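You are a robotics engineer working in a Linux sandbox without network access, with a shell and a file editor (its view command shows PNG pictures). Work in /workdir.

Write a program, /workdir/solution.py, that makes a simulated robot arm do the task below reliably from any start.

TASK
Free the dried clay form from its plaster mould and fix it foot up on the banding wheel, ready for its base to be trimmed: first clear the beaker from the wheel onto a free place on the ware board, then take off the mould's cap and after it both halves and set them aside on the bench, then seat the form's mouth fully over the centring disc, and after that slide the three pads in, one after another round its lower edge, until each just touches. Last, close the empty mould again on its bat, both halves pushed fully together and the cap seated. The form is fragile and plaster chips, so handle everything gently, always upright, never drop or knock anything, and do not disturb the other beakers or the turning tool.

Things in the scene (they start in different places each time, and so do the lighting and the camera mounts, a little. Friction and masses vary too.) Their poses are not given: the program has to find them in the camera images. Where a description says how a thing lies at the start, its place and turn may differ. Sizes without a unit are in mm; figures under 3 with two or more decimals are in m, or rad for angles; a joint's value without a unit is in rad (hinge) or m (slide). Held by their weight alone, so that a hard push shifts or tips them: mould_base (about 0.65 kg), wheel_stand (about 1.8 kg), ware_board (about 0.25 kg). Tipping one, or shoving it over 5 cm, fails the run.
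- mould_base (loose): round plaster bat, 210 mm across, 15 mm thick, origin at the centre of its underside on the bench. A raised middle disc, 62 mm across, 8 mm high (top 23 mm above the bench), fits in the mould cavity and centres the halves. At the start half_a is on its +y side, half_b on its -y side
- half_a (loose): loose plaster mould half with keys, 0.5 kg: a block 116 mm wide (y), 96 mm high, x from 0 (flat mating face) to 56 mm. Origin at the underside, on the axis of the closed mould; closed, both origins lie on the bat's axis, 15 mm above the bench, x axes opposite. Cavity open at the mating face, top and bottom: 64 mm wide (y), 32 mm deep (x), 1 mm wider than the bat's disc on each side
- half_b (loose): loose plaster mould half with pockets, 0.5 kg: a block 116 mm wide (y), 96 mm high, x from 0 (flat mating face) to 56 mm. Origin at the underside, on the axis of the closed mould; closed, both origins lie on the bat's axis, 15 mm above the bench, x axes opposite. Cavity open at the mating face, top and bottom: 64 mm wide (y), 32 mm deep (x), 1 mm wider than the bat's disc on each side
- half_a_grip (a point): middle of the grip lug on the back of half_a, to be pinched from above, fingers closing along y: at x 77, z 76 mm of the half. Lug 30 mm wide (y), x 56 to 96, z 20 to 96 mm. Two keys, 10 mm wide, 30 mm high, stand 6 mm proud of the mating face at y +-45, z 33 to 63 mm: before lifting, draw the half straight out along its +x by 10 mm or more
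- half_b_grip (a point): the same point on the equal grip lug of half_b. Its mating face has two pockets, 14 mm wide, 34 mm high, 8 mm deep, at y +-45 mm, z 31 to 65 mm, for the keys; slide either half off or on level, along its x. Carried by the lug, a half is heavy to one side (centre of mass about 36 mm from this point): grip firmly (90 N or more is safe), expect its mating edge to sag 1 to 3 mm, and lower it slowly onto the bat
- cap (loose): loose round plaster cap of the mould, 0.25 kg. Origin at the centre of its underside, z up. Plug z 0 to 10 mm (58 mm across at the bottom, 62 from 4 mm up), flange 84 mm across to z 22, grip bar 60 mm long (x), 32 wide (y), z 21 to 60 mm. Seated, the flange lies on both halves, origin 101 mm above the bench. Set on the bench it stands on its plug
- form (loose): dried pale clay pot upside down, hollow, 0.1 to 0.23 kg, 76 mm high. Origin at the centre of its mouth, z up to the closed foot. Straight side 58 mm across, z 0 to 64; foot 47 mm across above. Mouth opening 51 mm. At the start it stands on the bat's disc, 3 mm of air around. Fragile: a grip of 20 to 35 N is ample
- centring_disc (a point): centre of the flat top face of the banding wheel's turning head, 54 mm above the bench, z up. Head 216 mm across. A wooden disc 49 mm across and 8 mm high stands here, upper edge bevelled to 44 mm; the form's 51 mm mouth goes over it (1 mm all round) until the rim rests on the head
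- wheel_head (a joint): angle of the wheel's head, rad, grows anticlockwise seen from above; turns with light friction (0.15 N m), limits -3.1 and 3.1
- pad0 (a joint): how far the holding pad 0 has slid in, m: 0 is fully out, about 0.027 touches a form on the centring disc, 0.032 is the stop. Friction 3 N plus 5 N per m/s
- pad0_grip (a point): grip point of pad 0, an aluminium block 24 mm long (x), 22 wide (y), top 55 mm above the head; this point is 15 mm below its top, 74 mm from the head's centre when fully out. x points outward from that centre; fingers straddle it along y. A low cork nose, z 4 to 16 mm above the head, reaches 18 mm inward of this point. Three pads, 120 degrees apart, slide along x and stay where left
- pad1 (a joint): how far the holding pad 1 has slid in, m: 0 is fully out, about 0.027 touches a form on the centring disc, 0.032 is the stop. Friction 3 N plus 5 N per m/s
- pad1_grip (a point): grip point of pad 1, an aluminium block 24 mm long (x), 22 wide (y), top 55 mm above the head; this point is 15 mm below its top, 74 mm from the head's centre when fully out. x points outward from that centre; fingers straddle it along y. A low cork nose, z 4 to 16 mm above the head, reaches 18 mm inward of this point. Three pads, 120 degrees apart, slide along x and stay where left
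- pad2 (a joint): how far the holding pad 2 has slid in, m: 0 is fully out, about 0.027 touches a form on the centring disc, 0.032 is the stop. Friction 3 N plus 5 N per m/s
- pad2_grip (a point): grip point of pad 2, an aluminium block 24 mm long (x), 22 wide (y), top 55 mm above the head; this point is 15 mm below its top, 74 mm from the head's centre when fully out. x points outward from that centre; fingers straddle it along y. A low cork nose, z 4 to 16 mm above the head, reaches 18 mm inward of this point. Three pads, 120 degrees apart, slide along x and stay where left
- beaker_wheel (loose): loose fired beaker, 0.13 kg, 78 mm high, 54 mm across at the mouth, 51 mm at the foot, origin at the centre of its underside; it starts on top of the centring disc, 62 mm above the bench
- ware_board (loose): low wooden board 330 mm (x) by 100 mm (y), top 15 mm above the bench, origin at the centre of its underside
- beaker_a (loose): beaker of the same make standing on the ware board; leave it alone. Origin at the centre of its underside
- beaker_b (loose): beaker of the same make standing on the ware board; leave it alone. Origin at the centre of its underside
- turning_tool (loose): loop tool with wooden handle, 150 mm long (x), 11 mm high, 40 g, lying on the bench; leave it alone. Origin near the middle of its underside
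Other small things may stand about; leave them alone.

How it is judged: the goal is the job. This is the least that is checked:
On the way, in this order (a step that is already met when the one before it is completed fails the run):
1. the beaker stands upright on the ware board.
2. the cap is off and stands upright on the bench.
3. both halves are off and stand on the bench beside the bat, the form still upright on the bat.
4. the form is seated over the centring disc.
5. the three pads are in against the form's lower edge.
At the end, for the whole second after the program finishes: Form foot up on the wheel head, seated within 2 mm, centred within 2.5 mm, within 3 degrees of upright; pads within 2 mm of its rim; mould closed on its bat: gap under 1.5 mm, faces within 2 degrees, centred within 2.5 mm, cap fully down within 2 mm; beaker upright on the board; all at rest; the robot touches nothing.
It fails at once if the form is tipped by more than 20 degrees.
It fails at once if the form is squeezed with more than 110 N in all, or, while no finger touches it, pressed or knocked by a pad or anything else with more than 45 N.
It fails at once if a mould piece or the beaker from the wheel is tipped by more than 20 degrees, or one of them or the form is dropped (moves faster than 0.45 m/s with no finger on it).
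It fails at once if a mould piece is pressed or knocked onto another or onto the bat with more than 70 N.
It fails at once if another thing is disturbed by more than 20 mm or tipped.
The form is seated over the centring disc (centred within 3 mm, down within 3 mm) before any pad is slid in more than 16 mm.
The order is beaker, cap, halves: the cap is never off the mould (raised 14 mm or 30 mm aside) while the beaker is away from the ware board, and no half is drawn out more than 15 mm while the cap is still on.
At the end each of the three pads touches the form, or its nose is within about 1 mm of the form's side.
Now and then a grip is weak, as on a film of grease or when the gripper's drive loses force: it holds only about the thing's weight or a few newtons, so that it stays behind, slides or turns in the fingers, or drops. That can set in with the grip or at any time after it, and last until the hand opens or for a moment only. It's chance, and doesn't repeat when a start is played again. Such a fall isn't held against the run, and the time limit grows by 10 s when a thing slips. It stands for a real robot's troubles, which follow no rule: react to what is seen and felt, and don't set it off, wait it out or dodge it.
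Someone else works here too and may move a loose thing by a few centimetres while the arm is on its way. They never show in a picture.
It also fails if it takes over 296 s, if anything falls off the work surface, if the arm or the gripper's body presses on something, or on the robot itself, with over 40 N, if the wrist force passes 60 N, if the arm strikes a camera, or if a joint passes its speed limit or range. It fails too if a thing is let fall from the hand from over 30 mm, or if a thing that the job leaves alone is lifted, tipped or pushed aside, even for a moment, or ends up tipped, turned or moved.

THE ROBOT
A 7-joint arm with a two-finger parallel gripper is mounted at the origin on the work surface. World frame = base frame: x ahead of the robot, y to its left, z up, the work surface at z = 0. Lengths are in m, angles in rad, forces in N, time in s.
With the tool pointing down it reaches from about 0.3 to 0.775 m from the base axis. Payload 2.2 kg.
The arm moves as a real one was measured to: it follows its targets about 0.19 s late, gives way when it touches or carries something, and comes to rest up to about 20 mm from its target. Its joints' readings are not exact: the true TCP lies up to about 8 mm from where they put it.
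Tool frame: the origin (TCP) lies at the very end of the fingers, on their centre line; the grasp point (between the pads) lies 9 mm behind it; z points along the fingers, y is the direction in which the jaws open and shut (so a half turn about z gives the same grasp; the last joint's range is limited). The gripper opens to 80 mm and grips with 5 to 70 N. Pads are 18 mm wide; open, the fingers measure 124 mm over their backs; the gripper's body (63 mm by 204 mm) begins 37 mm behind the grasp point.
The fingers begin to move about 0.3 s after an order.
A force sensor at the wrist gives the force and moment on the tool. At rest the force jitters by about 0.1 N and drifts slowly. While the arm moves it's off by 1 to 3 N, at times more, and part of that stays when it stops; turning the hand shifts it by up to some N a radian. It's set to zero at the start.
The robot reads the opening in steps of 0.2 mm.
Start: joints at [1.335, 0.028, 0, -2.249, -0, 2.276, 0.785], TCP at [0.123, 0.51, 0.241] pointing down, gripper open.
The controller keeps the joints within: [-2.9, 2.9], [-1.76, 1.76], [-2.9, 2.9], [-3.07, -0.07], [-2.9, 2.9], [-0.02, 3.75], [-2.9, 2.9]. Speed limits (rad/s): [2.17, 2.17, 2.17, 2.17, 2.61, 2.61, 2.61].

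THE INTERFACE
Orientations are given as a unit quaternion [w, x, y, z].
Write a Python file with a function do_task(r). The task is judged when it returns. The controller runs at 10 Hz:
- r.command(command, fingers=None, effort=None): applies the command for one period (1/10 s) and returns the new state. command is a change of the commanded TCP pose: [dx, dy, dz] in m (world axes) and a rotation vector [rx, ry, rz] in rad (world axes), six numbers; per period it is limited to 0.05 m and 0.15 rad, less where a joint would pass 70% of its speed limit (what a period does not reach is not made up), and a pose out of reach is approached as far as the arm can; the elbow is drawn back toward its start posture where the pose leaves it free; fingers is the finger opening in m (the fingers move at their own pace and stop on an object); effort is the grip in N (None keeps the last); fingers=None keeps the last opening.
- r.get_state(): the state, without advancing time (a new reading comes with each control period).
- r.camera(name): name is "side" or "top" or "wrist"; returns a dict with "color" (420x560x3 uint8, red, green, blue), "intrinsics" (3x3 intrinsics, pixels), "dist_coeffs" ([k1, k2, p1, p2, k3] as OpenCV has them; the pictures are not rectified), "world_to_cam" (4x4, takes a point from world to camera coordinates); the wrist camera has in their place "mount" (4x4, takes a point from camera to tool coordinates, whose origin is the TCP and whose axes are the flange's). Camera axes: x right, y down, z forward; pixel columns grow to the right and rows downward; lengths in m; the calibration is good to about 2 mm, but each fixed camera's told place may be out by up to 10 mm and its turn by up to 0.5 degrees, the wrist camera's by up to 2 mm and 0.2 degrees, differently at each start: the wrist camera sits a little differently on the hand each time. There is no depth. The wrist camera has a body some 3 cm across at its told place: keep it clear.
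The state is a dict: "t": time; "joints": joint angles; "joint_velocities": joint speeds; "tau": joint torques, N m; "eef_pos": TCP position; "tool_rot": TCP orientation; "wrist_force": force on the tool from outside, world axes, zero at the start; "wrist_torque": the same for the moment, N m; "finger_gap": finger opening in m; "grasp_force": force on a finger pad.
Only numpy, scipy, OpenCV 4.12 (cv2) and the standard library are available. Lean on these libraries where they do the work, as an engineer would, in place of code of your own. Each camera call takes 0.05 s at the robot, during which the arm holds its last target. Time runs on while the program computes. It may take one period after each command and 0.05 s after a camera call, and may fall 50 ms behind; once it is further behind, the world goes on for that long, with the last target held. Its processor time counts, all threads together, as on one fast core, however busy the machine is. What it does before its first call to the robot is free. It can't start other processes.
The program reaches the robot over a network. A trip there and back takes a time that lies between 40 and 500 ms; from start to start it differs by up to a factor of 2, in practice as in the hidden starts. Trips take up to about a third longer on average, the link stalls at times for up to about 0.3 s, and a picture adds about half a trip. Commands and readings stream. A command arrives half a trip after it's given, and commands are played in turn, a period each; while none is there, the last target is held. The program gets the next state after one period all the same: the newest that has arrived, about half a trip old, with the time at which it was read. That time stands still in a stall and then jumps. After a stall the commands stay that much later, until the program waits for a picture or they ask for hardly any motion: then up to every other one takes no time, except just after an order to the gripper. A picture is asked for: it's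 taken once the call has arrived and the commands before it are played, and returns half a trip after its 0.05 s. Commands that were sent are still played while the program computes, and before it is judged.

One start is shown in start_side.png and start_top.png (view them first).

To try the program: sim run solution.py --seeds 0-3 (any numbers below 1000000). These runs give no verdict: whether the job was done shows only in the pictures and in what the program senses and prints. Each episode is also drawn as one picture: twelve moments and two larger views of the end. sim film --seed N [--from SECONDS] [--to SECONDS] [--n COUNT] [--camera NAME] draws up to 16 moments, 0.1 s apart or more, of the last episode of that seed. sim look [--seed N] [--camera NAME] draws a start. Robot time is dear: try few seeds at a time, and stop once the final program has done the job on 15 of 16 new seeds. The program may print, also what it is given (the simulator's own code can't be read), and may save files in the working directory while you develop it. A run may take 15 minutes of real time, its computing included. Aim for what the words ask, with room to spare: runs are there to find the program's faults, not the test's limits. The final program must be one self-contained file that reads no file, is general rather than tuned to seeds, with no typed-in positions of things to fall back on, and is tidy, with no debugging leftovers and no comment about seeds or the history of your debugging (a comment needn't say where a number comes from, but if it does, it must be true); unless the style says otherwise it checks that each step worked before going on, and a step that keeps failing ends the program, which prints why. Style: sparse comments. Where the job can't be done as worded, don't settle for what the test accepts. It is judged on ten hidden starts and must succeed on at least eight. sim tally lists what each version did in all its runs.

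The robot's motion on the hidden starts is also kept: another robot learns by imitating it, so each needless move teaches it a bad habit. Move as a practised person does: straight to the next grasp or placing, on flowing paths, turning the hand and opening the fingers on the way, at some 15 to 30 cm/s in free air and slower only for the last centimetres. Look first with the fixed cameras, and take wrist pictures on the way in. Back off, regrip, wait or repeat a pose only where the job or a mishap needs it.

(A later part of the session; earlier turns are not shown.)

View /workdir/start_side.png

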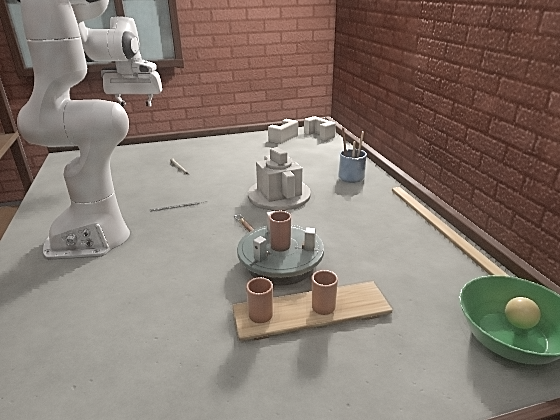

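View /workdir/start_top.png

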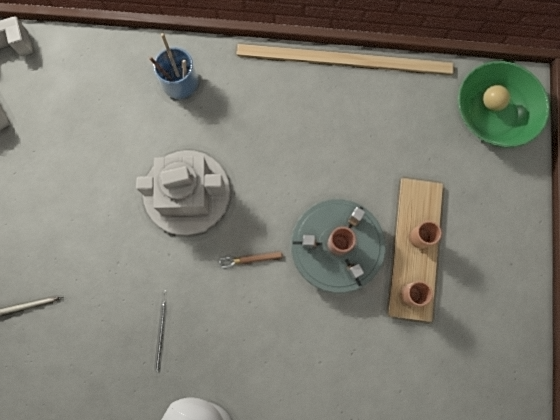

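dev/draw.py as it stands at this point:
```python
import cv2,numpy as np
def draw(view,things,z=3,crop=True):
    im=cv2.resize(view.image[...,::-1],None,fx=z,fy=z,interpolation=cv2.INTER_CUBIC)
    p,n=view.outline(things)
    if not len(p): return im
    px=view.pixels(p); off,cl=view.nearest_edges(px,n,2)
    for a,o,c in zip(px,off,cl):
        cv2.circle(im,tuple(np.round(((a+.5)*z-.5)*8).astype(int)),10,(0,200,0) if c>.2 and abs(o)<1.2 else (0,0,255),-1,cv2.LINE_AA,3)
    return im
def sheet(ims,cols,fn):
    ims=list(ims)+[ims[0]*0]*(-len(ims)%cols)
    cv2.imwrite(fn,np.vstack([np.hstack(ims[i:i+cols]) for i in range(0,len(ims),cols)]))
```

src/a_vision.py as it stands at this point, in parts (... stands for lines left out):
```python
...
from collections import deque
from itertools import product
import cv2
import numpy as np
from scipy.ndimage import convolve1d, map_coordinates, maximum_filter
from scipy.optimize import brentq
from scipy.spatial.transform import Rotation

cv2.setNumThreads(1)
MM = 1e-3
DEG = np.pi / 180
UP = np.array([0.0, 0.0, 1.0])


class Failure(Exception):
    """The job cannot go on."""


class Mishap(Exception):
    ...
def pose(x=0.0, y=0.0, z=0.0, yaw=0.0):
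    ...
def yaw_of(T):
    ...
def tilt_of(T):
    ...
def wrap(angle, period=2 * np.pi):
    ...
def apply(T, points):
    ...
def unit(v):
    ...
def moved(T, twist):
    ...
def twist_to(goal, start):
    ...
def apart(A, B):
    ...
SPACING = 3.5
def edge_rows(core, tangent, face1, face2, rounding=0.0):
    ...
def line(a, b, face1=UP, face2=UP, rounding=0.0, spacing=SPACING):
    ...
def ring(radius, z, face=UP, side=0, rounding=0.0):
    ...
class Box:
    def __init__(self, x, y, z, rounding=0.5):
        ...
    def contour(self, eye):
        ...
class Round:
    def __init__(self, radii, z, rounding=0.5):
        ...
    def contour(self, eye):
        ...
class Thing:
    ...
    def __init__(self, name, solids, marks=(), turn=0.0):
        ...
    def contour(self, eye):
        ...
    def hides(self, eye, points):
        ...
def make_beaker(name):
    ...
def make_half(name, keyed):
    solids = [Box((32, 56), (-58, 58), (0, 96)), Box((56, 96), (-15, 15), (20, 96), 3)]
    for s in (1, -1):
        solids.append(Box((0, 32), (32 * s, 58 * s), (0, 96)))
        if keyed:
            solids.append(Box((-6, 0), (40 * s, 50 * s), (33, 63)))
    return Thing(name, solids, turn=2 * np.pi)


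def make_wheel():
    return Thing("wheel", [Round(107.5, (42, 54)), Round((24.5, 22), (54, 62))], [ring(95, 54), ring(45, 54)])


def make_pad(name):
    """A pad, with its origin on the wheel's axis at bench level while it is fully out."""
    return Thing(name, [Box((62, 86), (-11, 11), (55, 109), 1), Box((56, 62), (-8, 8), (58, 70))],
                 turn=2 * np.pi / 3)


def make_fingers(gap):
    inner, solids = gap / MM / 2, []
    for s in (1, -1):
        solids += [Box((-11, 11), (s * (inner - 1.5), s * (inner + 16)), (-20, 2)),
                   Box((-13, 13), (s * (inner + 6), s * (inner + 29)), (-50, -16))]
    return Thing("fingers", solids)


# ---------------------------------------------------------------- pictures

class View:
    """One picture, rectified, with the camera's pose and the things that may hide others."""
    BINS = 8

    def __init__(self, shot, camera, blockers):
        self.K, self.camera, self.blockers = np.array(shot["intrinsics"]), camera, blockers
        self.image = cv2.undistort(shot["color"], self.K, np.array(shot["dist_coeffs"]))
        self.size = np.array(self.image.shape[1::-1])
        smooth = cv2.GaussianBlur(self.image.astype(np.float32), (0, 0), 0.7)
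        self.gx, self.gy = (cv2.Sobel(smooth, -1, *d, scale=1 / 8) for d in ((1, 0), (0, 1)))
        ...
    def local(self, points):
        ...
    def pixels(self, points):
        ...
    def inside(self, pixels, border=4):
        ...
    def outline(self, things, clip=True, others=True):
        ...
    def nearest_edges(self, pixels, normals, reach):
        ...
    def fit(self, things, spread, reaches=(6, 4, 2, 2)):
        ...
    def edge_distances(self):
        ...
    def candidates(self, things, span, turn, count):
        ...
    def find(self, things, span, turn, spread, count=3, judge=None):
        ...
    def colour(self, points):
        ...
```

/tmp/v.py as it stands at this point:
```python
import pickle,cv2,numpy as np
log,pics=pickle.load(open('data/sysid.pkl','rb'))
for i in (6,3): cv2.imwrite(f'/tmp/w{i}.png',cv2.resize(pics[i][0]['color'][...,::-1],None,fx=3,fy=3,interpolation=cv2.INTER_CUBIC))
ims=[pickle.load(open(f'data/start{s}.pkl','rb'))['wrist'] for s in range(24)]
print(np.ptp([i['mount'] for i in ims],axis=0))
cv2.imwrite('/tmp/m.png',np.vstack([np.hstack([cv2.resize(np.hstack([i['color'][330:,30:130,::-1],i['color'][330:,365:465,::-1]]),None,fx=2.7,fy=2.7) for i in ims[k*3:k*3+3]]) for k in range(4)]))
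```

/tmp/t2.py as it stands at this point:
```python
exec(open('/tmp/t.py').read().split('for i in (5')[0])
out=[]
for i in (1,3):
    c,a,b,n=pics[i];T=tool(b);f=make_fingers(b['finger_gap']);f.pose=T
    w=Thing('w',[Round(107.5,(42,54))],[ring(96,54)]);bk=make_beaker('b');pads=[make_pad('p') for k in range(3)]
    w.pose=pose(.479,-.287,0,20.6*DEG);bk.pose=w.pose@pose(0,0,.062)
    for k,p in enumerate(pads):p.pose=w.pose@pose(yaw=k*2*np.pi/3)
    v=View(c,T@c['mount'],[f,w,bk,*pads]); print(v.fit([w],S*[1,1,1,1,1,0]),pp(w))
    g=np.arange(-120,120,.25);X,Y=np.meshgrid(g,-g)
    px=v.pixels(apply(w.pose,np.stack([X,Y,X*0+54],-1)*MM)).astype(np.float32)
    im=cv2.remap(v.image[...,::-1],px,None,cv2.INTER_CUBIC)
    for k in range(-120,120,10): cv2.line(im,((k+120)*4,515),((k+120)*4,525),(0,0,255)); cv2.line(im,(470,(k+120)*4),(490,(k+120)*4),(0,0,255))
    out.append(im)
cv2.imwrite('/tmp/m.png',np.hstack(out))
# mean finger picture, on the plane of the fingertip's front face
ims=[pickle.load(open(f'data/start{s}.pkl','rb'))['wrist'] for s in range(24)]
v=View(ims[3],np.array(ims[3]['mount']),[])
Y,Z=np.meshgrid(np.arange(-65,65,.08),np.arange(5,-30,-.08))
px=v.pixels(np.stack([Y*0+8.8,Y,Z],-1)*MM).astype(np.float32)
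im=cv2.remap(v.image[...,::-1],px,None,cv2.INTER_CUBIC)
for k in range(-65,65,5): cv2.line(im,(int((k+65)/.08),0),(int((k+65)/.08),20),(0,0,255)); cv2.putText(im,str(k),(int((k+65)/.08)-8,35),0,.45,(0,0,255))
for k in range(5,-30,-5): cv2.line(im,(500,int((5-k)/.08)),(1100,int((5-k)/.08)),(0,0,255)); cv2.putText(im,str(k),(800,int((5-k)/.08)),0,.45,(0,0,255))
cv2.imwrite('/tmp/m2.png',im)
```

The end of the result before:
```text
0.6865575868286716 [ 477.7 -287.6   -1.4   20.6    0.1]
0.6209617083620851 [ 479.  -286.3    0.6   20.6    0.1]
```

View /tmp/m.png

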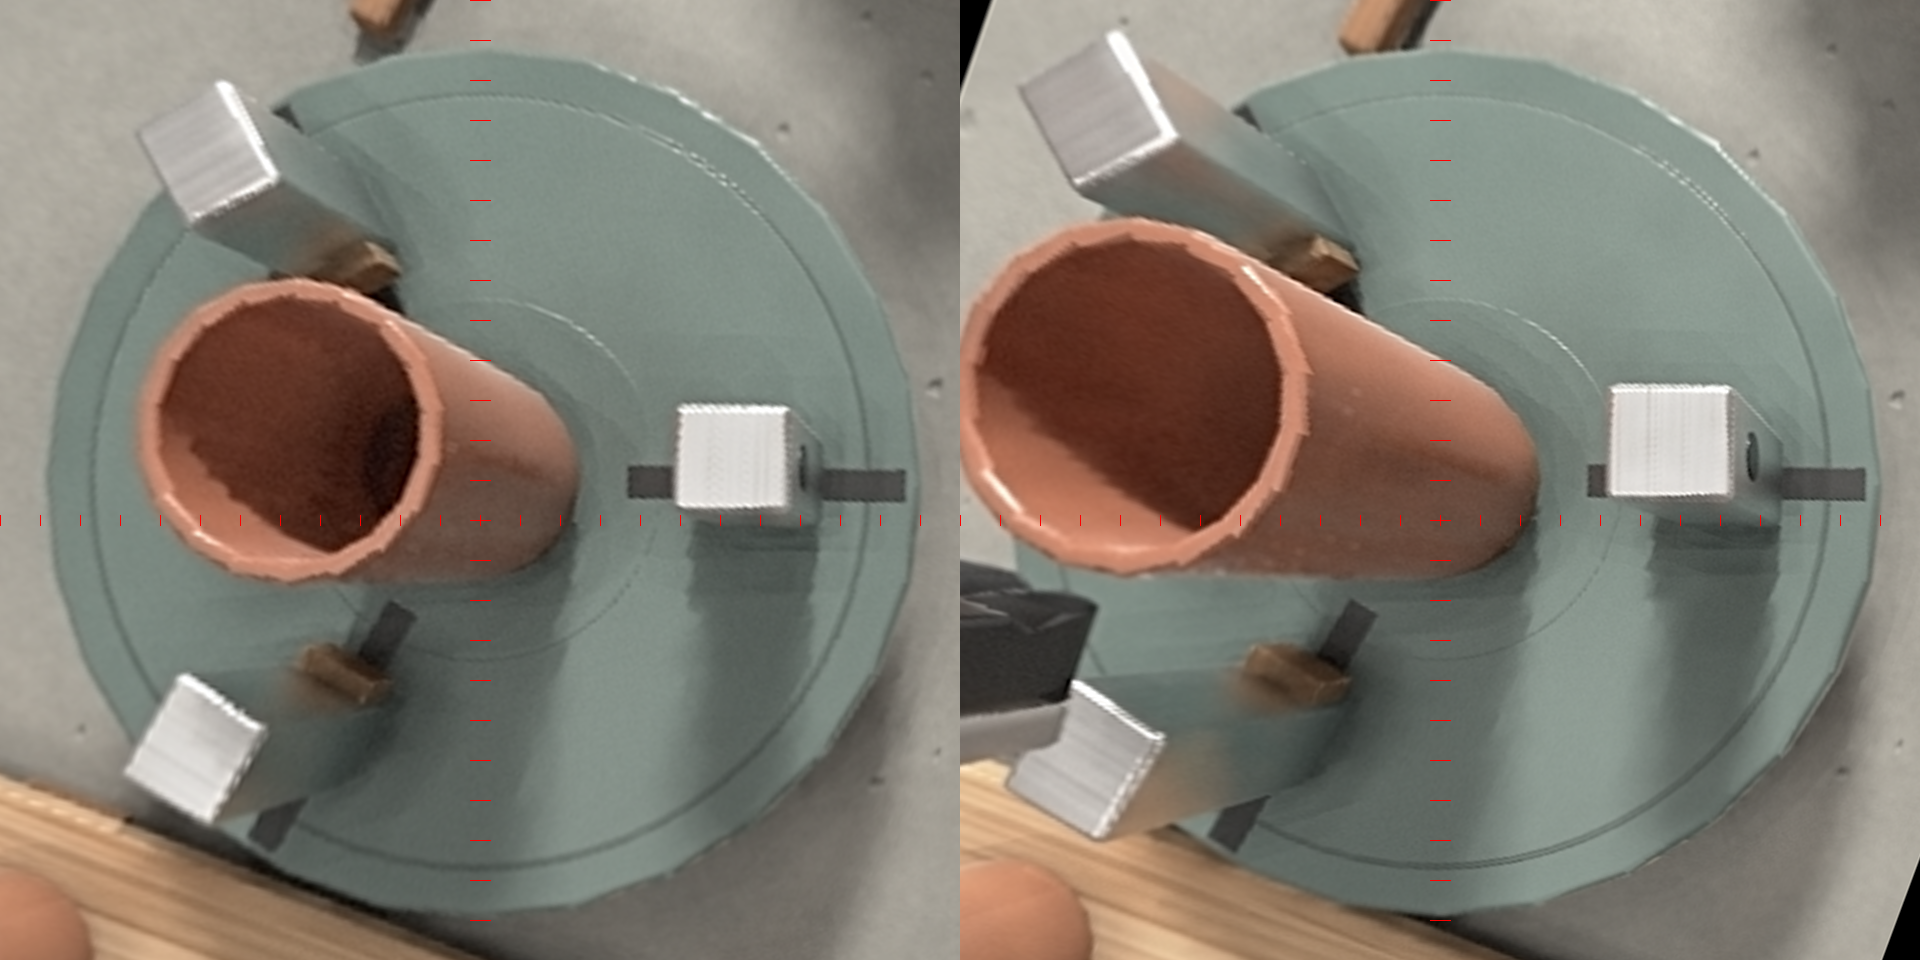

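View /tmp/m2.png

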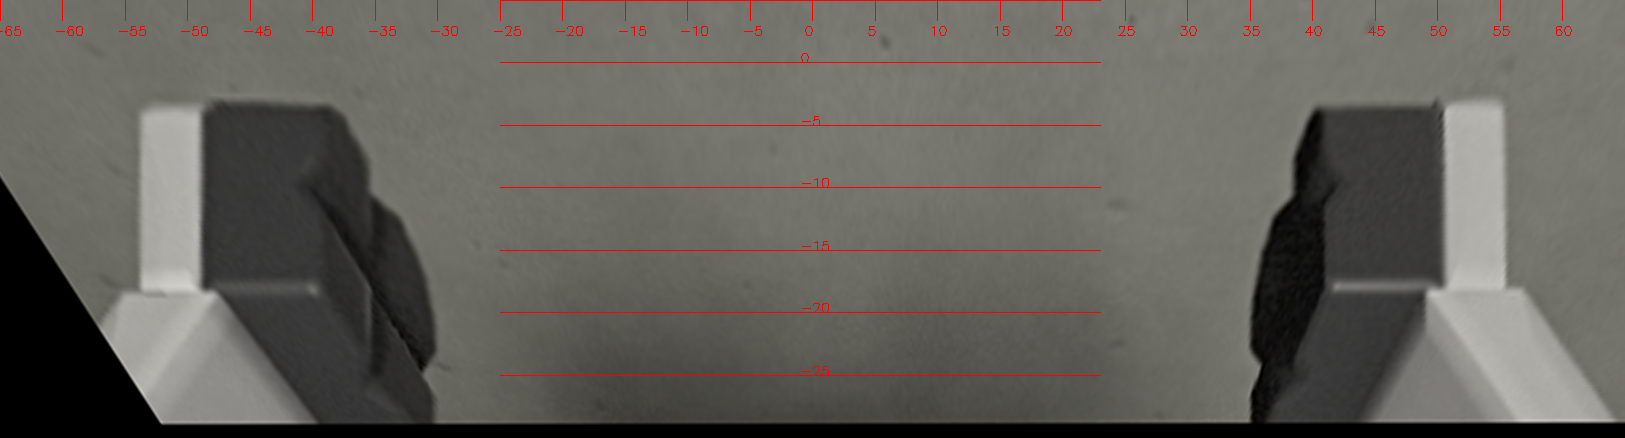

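```bash
cd /workdir; python3 - <<'E'
s=open('src/a_vision.py').read()
a=s.index('def make_wheel');b=s.index('def make_fingers')
s=s[:a]+'''def make_wheel():
    marks = [ring(96, 54), ring(45, 54)]
    for k in range(3):
        corners = apply(pose(yaw=k * THIRD), np.array([[37, 4, 54], [106, 4, 54], [106, -4, 54], [37, -4, 54]]))
        marks += [line(corners[i - 1], corners[i], spacing=2) for i in range(4)]
    return Thing("wheel", [Round(107.5, (42, 54)), Round((24.5, 22), (54, 62))], marks, THIRD)


def make_pad(name):
    """A pad whose origin lies on the wheel's axis, at bench level, while it is fully out."""
    return Thing(name, [Box((62, 86), (-11, 11), (55, 109), 1), Box((56, 62), (-10, 10), (58, 70))])


def make_fingertip_marks(gap):
    """The straight edges on the side of the fingertips that the wrist camera sees."""
    inner, marks = gap / MM / 2, []
    for s in (1, -1):
        for a, b in (((9.4, -5), (9.4, -17)), ((14.3, -5), (14.3, -17)), ((1, -3.3), (13, -3.3)),
                     ((10.5, -18.3), (14, -18.3))):
            ends = ([8.8, s * (inner + y), z] for y, z in (a, b))
            marks.append(line(*ends, [1, 0, 0], [1, 0, 0], spacing=0.7))
    return Thing("fingertips", [], marks)


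'''+s[b:]
s=s.replace("UP = np.array","THIRD = 2 * np.pi / 3\nUP = np.array")
s=s.replace('''        solids.append(Box((0, 32), (32 * s, 58 * s), (0, 96)))
        if keyed:
            solids.append(Box((-6, 0), (40 * s, 50 * s), (33, 63)))
''','''        solids.append(Box((0, 32), (32 * s, 58 * s), (0, 96)))
        if keyed:
            solids.append(Box((-6, 0), (40 * s, 50 * s), (33, 63)))
''')
open('src/a_vision.py','w').write(s)
E
cat > src/b_scene.py <<'E'


# ---------------------------------------------------------------- the scene

REACH = (0.33, 0.75)
CELL = 2.5 * MM
GRID = np.stack(np.meshgrid(np.arange(0.1, 0.95, CELL), np.arange(-0.75, 0.65, CELL), indexing="ij"), -1)


def spread(xy=20.0, z=5.0, tilt=0.4, yaw=6.0):
    return np.array([xy * MM, xy * MM, z * MM, tilt * DEG, tilt * DEG, yaw * DEG])


def on_grid(view, picture, z):
    """The picture resampled on the bench grid at height z."""
    pixels = view.pixels(np.dstack([GRID, np.full(GRID.shape[:2], z)]))
    return cv2.remap(picture, pixels.astype(np.float32), None, cv2.INTER_LINEAR)


def disc(diameter):
    return cv2.getStructuringElement(cv2.MORPH_ELLIPSE, (int(diameter / CELL) | 1,) * 2)


class Scene:
    def __init__(self):
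        self.wheel = make_wheel()
        self.pads = [make_pad(f"pad {k}") for k in range(3)]
        self.beaker = make_beaker("beaker")
        self.board = Thing("ware board", [Box((-165, 165), (-50, 50), (3, 15))], turn=np.pi)
        self.ware = [make_beaker("beaker on the board") for _ in range(2)]
        self.bat = Thing("bat", [Round(104.5, (0, 15), 1), Round(30.9, (15, 23))])
        self.halves = [make_half("half a", True), make_half("half b", False)]
        self.cap = Thing("cap", [Round(30.5, (0, 10)), Round(41.8, (10, 22), 1.5),
                                 Box((-30, 30), (-16, 16), (22, 60), 3)], turn=np.pi)
        self.form = Thing("form", [Round(29, (0, 64)), Round(23.5, (64, 76))])
        self.things = [self.wheel, *self.pads, self.beaker, self.board, *self.ware, self.bat,
                       *self.halves, self.cap, self.form]
        self.clutter = np.zeros((0, 3))

    def survey(self, view):
        """Find everything in the top picture."""
        bench = np.median(view.image.reshape(-1, 3), axis=0)
        middle, span = pose(np.mean(REACH)), (0.26, 0.6)
        flat, flat_round = spread(z=0, tilt=0), spread(z=0, tilt=0, yaw=0)

        def tint(thing, radius, z):
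            colour = view.colour(apply(thing.pose, ring(radius, z)[:, :3])) / bench
            return colour / colour.mean()

        def require(score, thing):
            if score < 0.3:
                raise Failure(f"the {thing.name} is not found in the top picture")

        self.wheel.pose, self.beaker.pose = middle, middle @ pose(z=0.062)
        head = Thing("head", self.wheel.solids)
        head.pose = middle
        require(view.find([head, self.beaker], span, 0, flat_round, 8,
                          lambda: 1.0 if tint(head, 100, 54)[0] < 0.96 else 0.4), self.wheel)
        self.wheel.pose = head.pose
        for k, pad in enumerate(self.pads):
            pad.pose = head.pose @ pose(yaw=k * THIRD) @ pose(-3 * MM)
        view.blockers = [self.beaker]
        require(view.find([self.wheel, *self.pads], 0, THIRD / 2, flat), self.wheel)

        view.blockers, mould, trials = [], [self.bat, *self.halves], []
        self.stack_mould(middle @ pose(yaw=np.pi / 2))
        for shift in view.candidates([self.bat], span, 0, 6):
            self.stack_mould(shift @ middle @ pose(yaw=np.pi / 2))
            if apart(self.bat.pose, self.wheel.pose) > 0.19 and np.ptp(tint(self.bat, 90, 15)) < 0.25:
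                trials.append((view.find(mould, 5 * MM, np.pi / 2, flat, 2), self.bat.pose))
        score, best = max(trials, key=lambda trial: trial[0], default=(0.0, None))
        require(score, self.bat)
        self.stack_mould(best)
        view.find([self.cap], 0, np.pi / 2, spread(2, 0, 0))

        colours = on_grid(view, view.image, 0.015) / bench + 0.05
        warm = np.uint8(colours[..., 0] > 1.25 * colours[..., 2])
        warm = cv2.morphologyEx(warm, cv2.MORPH_OPEN, disc(0.05))
        boxes = [cv2.minAreaRect(c) for c in cv2.findContours(warm, cv2.RETR_EXTERNAL, cv2.CHAIN_APPROX_NONE)[0]]
        require(len(boxes), self.board)
        (j, i), size, angle = min(boxes, key=lambda b: np.abs(np.sort(b[1]) * CELL - (0.1, 0.33)).sum())
        self.board.pose = pose(*GRID[int(i), int(j)], 0, np.pi / 2 * (size[0] > size[1]) - angle * DEG)
        require(view.find([self.board], 0.03, 0.2, flat), self.board)
        for k, beaker in enumerate(self.ware):
            def plausible():
                x, y, _ = apply(np.linalg.inv(self.board.pose), beaker.pose[:3, 3])
                return abs(x) < 0.165 and abs(y) < 0.05 and (k == 0 or apart(beaker.pose, self.ware[0].pose) > 0.05)
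            beaker.pose = self.board.pose @ pose(z=0.015)
            require(view.find([beaker], np.abs(self.board.pose[:2, :2]) @ (0.15, 0.035), 0, flat_round, 8,
                              plausible), beaker)
        self.map_clutter(view, bench)

    def stack_mould(self, T):
        self.bat.pose, self.form.pose, self.cap.pose = T, T @ pose(z=0.023), T @ pose(z=0.101)
        for k, half in enumerate(self.halves):
            half.pose = T @ pose(z=0.015, yaw=k * np.pi)

    def map_clutter(self, view, bench):
        """Points on whatever else lies on the bench; broad coloured things count as tall."""
        colours = cv2.GaussianBlur(view.image, (0, 0), 1.0) / bench + 0.05
        coloured = np.ptp(colours, axis=2) > 0.25 * colours.mean(2)
        sharp = np.sqrt((view.gx ** 2 + view.gy ** 2).mean(2)) > 7
        known = np.zeros(sharp.shape, np.uint8)
        for thing in self.things:
            cv2.fillConvexPoly(known, cv2.convexHull(np.int32(view.pixels(apply(thing.pose, thing.hull)))), 1)
        unknown = cv2.dilate(known, disc(0.025)) == 0
        busy = on_grid(view, np.uint8((coloured | sharp) & unknown) * 255, 0.0) > 100
        _, labels, stats, _ = cv2.connectedComponentsWithStats(np.uint8(busy))
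        busy &= stats[labels, cv2.CC_STAT_AREA] > 10
        broad = on_grid(view, np.uint8(coloured & unknown), 0.0)
        broad = cv2.dilate(cv2.morphologyEx(broad, cv2.MORPH_OPEN, disc(0.04)), disc(0.03)) > 0
        busy = cv2.dilate(np.uint8(busy), disc(3 * CELL))[::3, ::3] > 0
        self.clutter = np.column_stack([GRID[::3, ::3][busy], np.where(broad[::3, ::3][busy], 0.17, 0.02)])
E
cat > /tmp/t3.py <<'E'
import sys,pickle,time; sys.path[:0]=['dev']
exec(open('src/a_vision.py').read()+open('src/b_scene.py').read())
from draw import *
np.set_printoptions(precision=2,suppress=True,linewidth=170)
def pp(t): return np.r_[t.pose[:2,3]*1e3,yaw_of(t.pose)/DEG].round()
ims=[];D=[]
of=View.find
def ff(self,th,*a,**k):
    s=of(self,th,*a,**k); sc.append(th[0].name[:3]+' %.2f'%s); return s
View.find=ff
for s in range(24):
    d=pickle.load(open(f'data/start{s}.pkl','rb'));sc=[]
    t0=time.process_time();S=Scene();v=View(d['top'],np.linalg.inv(d['top']['world_to_cam']),[]);S.survey(v);t1=time.process_time()
    print(s,'%.2f'%(t1-t0),pp(S.bat),pp(S.cap)[2],pp(S.wheel),pp(S.board),sc)
    v.blockers=S.things;im=draw(v,S.things,1.5)
    for p in S.clutter: cv2.circle(im,tuple((v.pixels(p*[1,1,0])*1.5).astype(int)),1,(255,0,255) if p[2]>.1 else (0,255,255),-1)
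    ims.append(im[:560,:800])
    w=View(d['wrist'],np.array(d['wrist']['mount']),[]);f=make_fingertip_marks(d['state']['finger_gap'])
    best=[]
    for dy in (-1.5,0,1.5):
      for dz in (-2,0,2):
        f.pose=pose(0,dy*MM,dz*MM);best.append((w.fit([f],spread(2,2,0,0),(5,3,2,2)),f.pose[:3,3]*1e3))
    b=max(best,key=lambda x:x[0]);D.append(np.r_[b[0],b[1]])
D=np.array(D);print(D,D.mean(0),D.std(0))
sheet(ims[:6],2,'/tmp/m.png');sheet([cv2.resize(i,None,fx=.75,fy=.75,interpolation=cv2.INTER_AREA) for i in ims[12:]],3,'/tmp/m2.png')
E
OMP_NUM_THREADS=1 OPENBLAS_NUM_THREADS=1 python3 /tmp/t3.py
```

View /tmp/m.png

View /tmp/m2.png

```text
0 0.58 [547.  49.  75.] 73.0 [ 484. -278.   18.] [ 502. -458.   -2.] ['hea 0.63', 'whe 0.53', 'bat 0.52', 'bat 0.36', 'bat 0.21', 'cap 0.64', 'war 0.83', 'bea 0.63', 'bea 0.48']
1 0.54 [585. 182. 103.] 88.0 [ 502. -267.  -50.] [ 453. -468.    4.] ['hea 0.59', 'whe 0.56', 'bat 0.45', 'bat 0.22', 'bat 0.21', 'bat 0.19', 'cap 0.63', 'war 0.76', 'bea 0.48', 'bea 0.47']
2 0.52 [503. 103.  78.] 58.0 [ 584. -208.  -11.] [ 482. -458.   -1.] ['hea 0.68', 'whe 0.55', 'bat 0.55', 'bat 0.27', 'bat 0.24', 'bat 0.28', 'cap 0.63', 'war 0.88', 'bea 0.53', 'bea 0.49']
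3 0.44 [486. 108.  92.] 84.0 [ 545. -234.   39.] [ 475. -415.    1.] ['hea 0.70', 'whe 0.55', 'bat 0.55', 'bat 0.27', 'cap 0.63', 'war 0.91', 'bea 0.59', 'bea 0.56']
4 0.48 [520.  88.  77.] 84.0 [ 573. -226.  -13.] [ 479. -443.    3.] ['hea 0.65', 'whe 0.60', 'bat 0.50', 'bat 0.31', 'bat 0.26', 'cap 0.60', 'war 0.81', 'bea 0.64', 'bea 0.49']
5 0.50 [534. 145.  83.] 57.0 [ 520. -177.    6.] [ 501. -431.   -2.] ['hea 0.66', 'whe 0.53', 'bat 0.48', 'bat 0.25', 'bat 0.23', 'cap 0.60', 'war 0.84', 'bea 0.62', 'bea 0.52']
6 0.45 [537.  94.  86.] 77.0 [ 495. -267.   30.] [ 428. -451.    1.] ['hea 0.62', 'whe 0.51', 'bat 0.42', 'bat 0.27', 'cap 0.58', 'war 0.84', 'bea 0.49', 'bea 0.43']
7 0.60 [537. 179.  82.] 106.0 [ 491. -277.   51.] [ 420. -440.   -3.] ['hea 0.66', 'whe 0.54', 'bat 0.50', 'bat 0.30', 'bat 0.26', 'bat 0.21', 'bat 0.25', 'cap 0.57', 'war 0.82', 'bea 0.66', 'bea 0.47']
8 0.46 [509.  71.  98.] 105.0 [ 522. -224.  -62.] [ 478. -442.   -1.] ['hea 0.67', 'whe 0.53', 'bat 0.56', 'bat 0.26', 'cap 0.66', 'war 0.87', 'bea 0.50', 'bea 0.47']
9 0.48 [582. 106.  98.] 113.0 [ 492. -176.   61.] [ 503. -439.   -4.] ['hea 0.62', 'whe 0.55', 'bat 0.46', 'bat 0.25', 'bat 0.19', 'cap 0.59', 'war 0.90', 'bea 0.59', 'bea 0.54']
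10 0.45 [597.  94.  80.] 101.0 [ 550. -167.   18.] [ 464. -377.   -3.] ['hea 0.68', 'whe 0.59', 'bat 0.49', 'bat 0.22', 'cap 0.61', 'war 0.88', 'bea 0.59', 'bea 0.57']
11 0.48 [466.  61.  76.] 78.0 [ 558. -253.  -17.] [ 494. -423.   -3.] ['hea 0.61', 'whe 0.57', 'bat 0.59', 'bat 0.27', 'bat 0.20', 'cap 0.68', 'war 0.86', 'bea 0.64', 'bea 0.59']
12 0.46 [563. 188.  81.] 63.0 [ 591. -197.  -37.] [ 538. -422.    2.] ['hea 0.63', 'whe 0.55', 'bat 0.49', 'bat 0.23', 'cap 0.62', 'war 0.78', 'bea 0.61', 'bea 0.57']
13 0.50 [586. 123.  83.] 78.0 [ 528. -183.   28.] [ 489. -431.   -4.] ['hea 0.71', 'whe 0.54', 'bat 0.47', 'bat 0.22', 'bat 0.24', 'cap 0.63', 'war 0.91', 'bea 0.62', 'bea 0.56']
14 0.50 [574. 161. 101.] 90.0 [ 563. -159.   17.] [ 556. -435.   -1.] ['hea 0.71', 'whe 0.58', 'bat 0.46', 'bat 0.30', 'bat 0.26', 'cap 0.59', 'war 0.80', 'bea 0.61', 'bea 0.56']
15 0.50 [608. 104.  77.] 107.0 [ 563. -212.   47.] [ 429. -458.   -3.] ['hea 0.61', 'whe 0.51', 'bat 0.47', 'bat 0.24', 'bat 0.24', 'cap 0.52', 'war 0.83', 'bea 0.61', 'bea 0.61']
16 0.49 [507.  84.  86.] 72.0 [ 569. -253.  -45.] [ 500. -473.    4.] ['hea 0.67', 'whe 0.55', 'bat 0.48', 'bat 0.29', 'bat 0.23', 'cap 0.61', 'war 0.78', 'bea 0.52', 'bea 0.51']
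17 0.59 [522.  36.  86.] 67.0 [ 504. -214.   46.] [ 412. -448.    1.] ['hea 0.67', 'whe 0.54', 'bat 0.52', 'bat 0.26', 'bat 0.25', 'bat 0.22', 'bat 0.21', 'cap 0.56', 'war 0.81', 'bea 0.53', 'bea 0.47']
18 0.50 [568. 119.  77.] 84.0 [ 490. -241.   31.] [ 498. -406.    2.] ['hea 0.59', 'whe 0.56', 'bat 0.49', 'bat 0.23', 'bat 0.23', 'cap 0.59', 'war 0.73', 'bea 0.68', 'bea 0.62']
19 0.54 [565.  88.  77.] 100.0 [ 511. -265.   31.] [ 482. -467.    2.] ['hea 0.67', 'whe 0.54', 'bat 0.45', 'bat 0.22', 'bat 0.25', 'bat 0.18', 'cap 0.60', 'war 0.81', 'bea 0.59', 'bea 0.56']
20 0.55 [587.  57.  90.] 80.0 [ 508. -212.   11.] [ 454. -451.    2.] ['hea 0.63', 'whe 0.54', 'bat 0.50', 'bat 0.33', 'bat 0.23', 'bat 0.26', 'cap 0.58', 'war 0.83', 'bea 0.65', 'bea 0.60']
21 0.54 [621. 124.  78.] 69.0 [ 516. -156.  -45.] [ 445. -460.   -1.] ['hea 0.66', 'whe 0.57', 'bat 0.50', 'bat 0.23', 'bat 0.30', 'bat 0.22', 'cap 0.61', 'war 0.85', 'bea 0.61', 'bea 0.52']
22 0.52 [547.  77.  94.] 117.0 [ 574. -246.   19.] [ 448. -463.    2.] ['hea 0.60', 'whe 0.52', 'bat 0.51', 'bat 0.34', 'bat 0.24', 'cap 0.70', 'war 0.60', 'bea 0.58', 'bea 0.46']
23 0.52 [613. 110.  78.] 93.0 [ 535. -260.   62.] [ 467. -457.   -3.] ['hea 0.65', 'whe 0.54', 'bat 0.51', 'bat 0.21', 'bat 0.22', 'cap 0.60', 'war 0.79', 'bea 0.56', 'bea 0.48']
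[[ 0.91 -1.19  1.39 -0.1 ]
 [ 0.82 -0.89 -0.54  0.12]
 [ 0.93 -1.71  0.85  0.83]
 [ 0.94  0.05  0.79 -0.03]
 [ 0.88 -0.04  0.76  2.25]
 [ 0.87  1.13  1.13  1.82]
 [ 0.79 -0.19  1.24 -0.66]
 [ 0.92 -0.21  0.1   0.33]
 [ 0.9  -0.59 -0.2   0.25]
 [ 0.93 -0.24  1.5   0.2 ]
 [ 0.92 -1.49 -0.54  1.48]
 [ 0.91 -1.85  1.14  1.16]
 [ 0.83 -0.3   1.21  0.52]
 [ 0.93 -0.23  1.64 -0.13]
 [ 0.93 -1.05  1.24  0.25]
 [ 0.84  0.26 -1.02 -0.52]
 [ 0.9  -1.13  0.38 -0.41]
 [ 0.87  1.14  0.14 -0.4 ]
 [ 0.9  -1.12  0.95 -0.71]
 [ 0.89 -0.74 -0.43  0.68]
 [ 0.92  0.01  0.81 -0.1 ]
 [ 0.89  0.43  0.65  0.51]
 [ 0.83 -0.97  0.72  1.07]
 [ 0.9  -0.43  0.73 -0.79]] [ 0.89 -0.47  0.61  0.32] [0.04 0.77 0.71 0.79]
```

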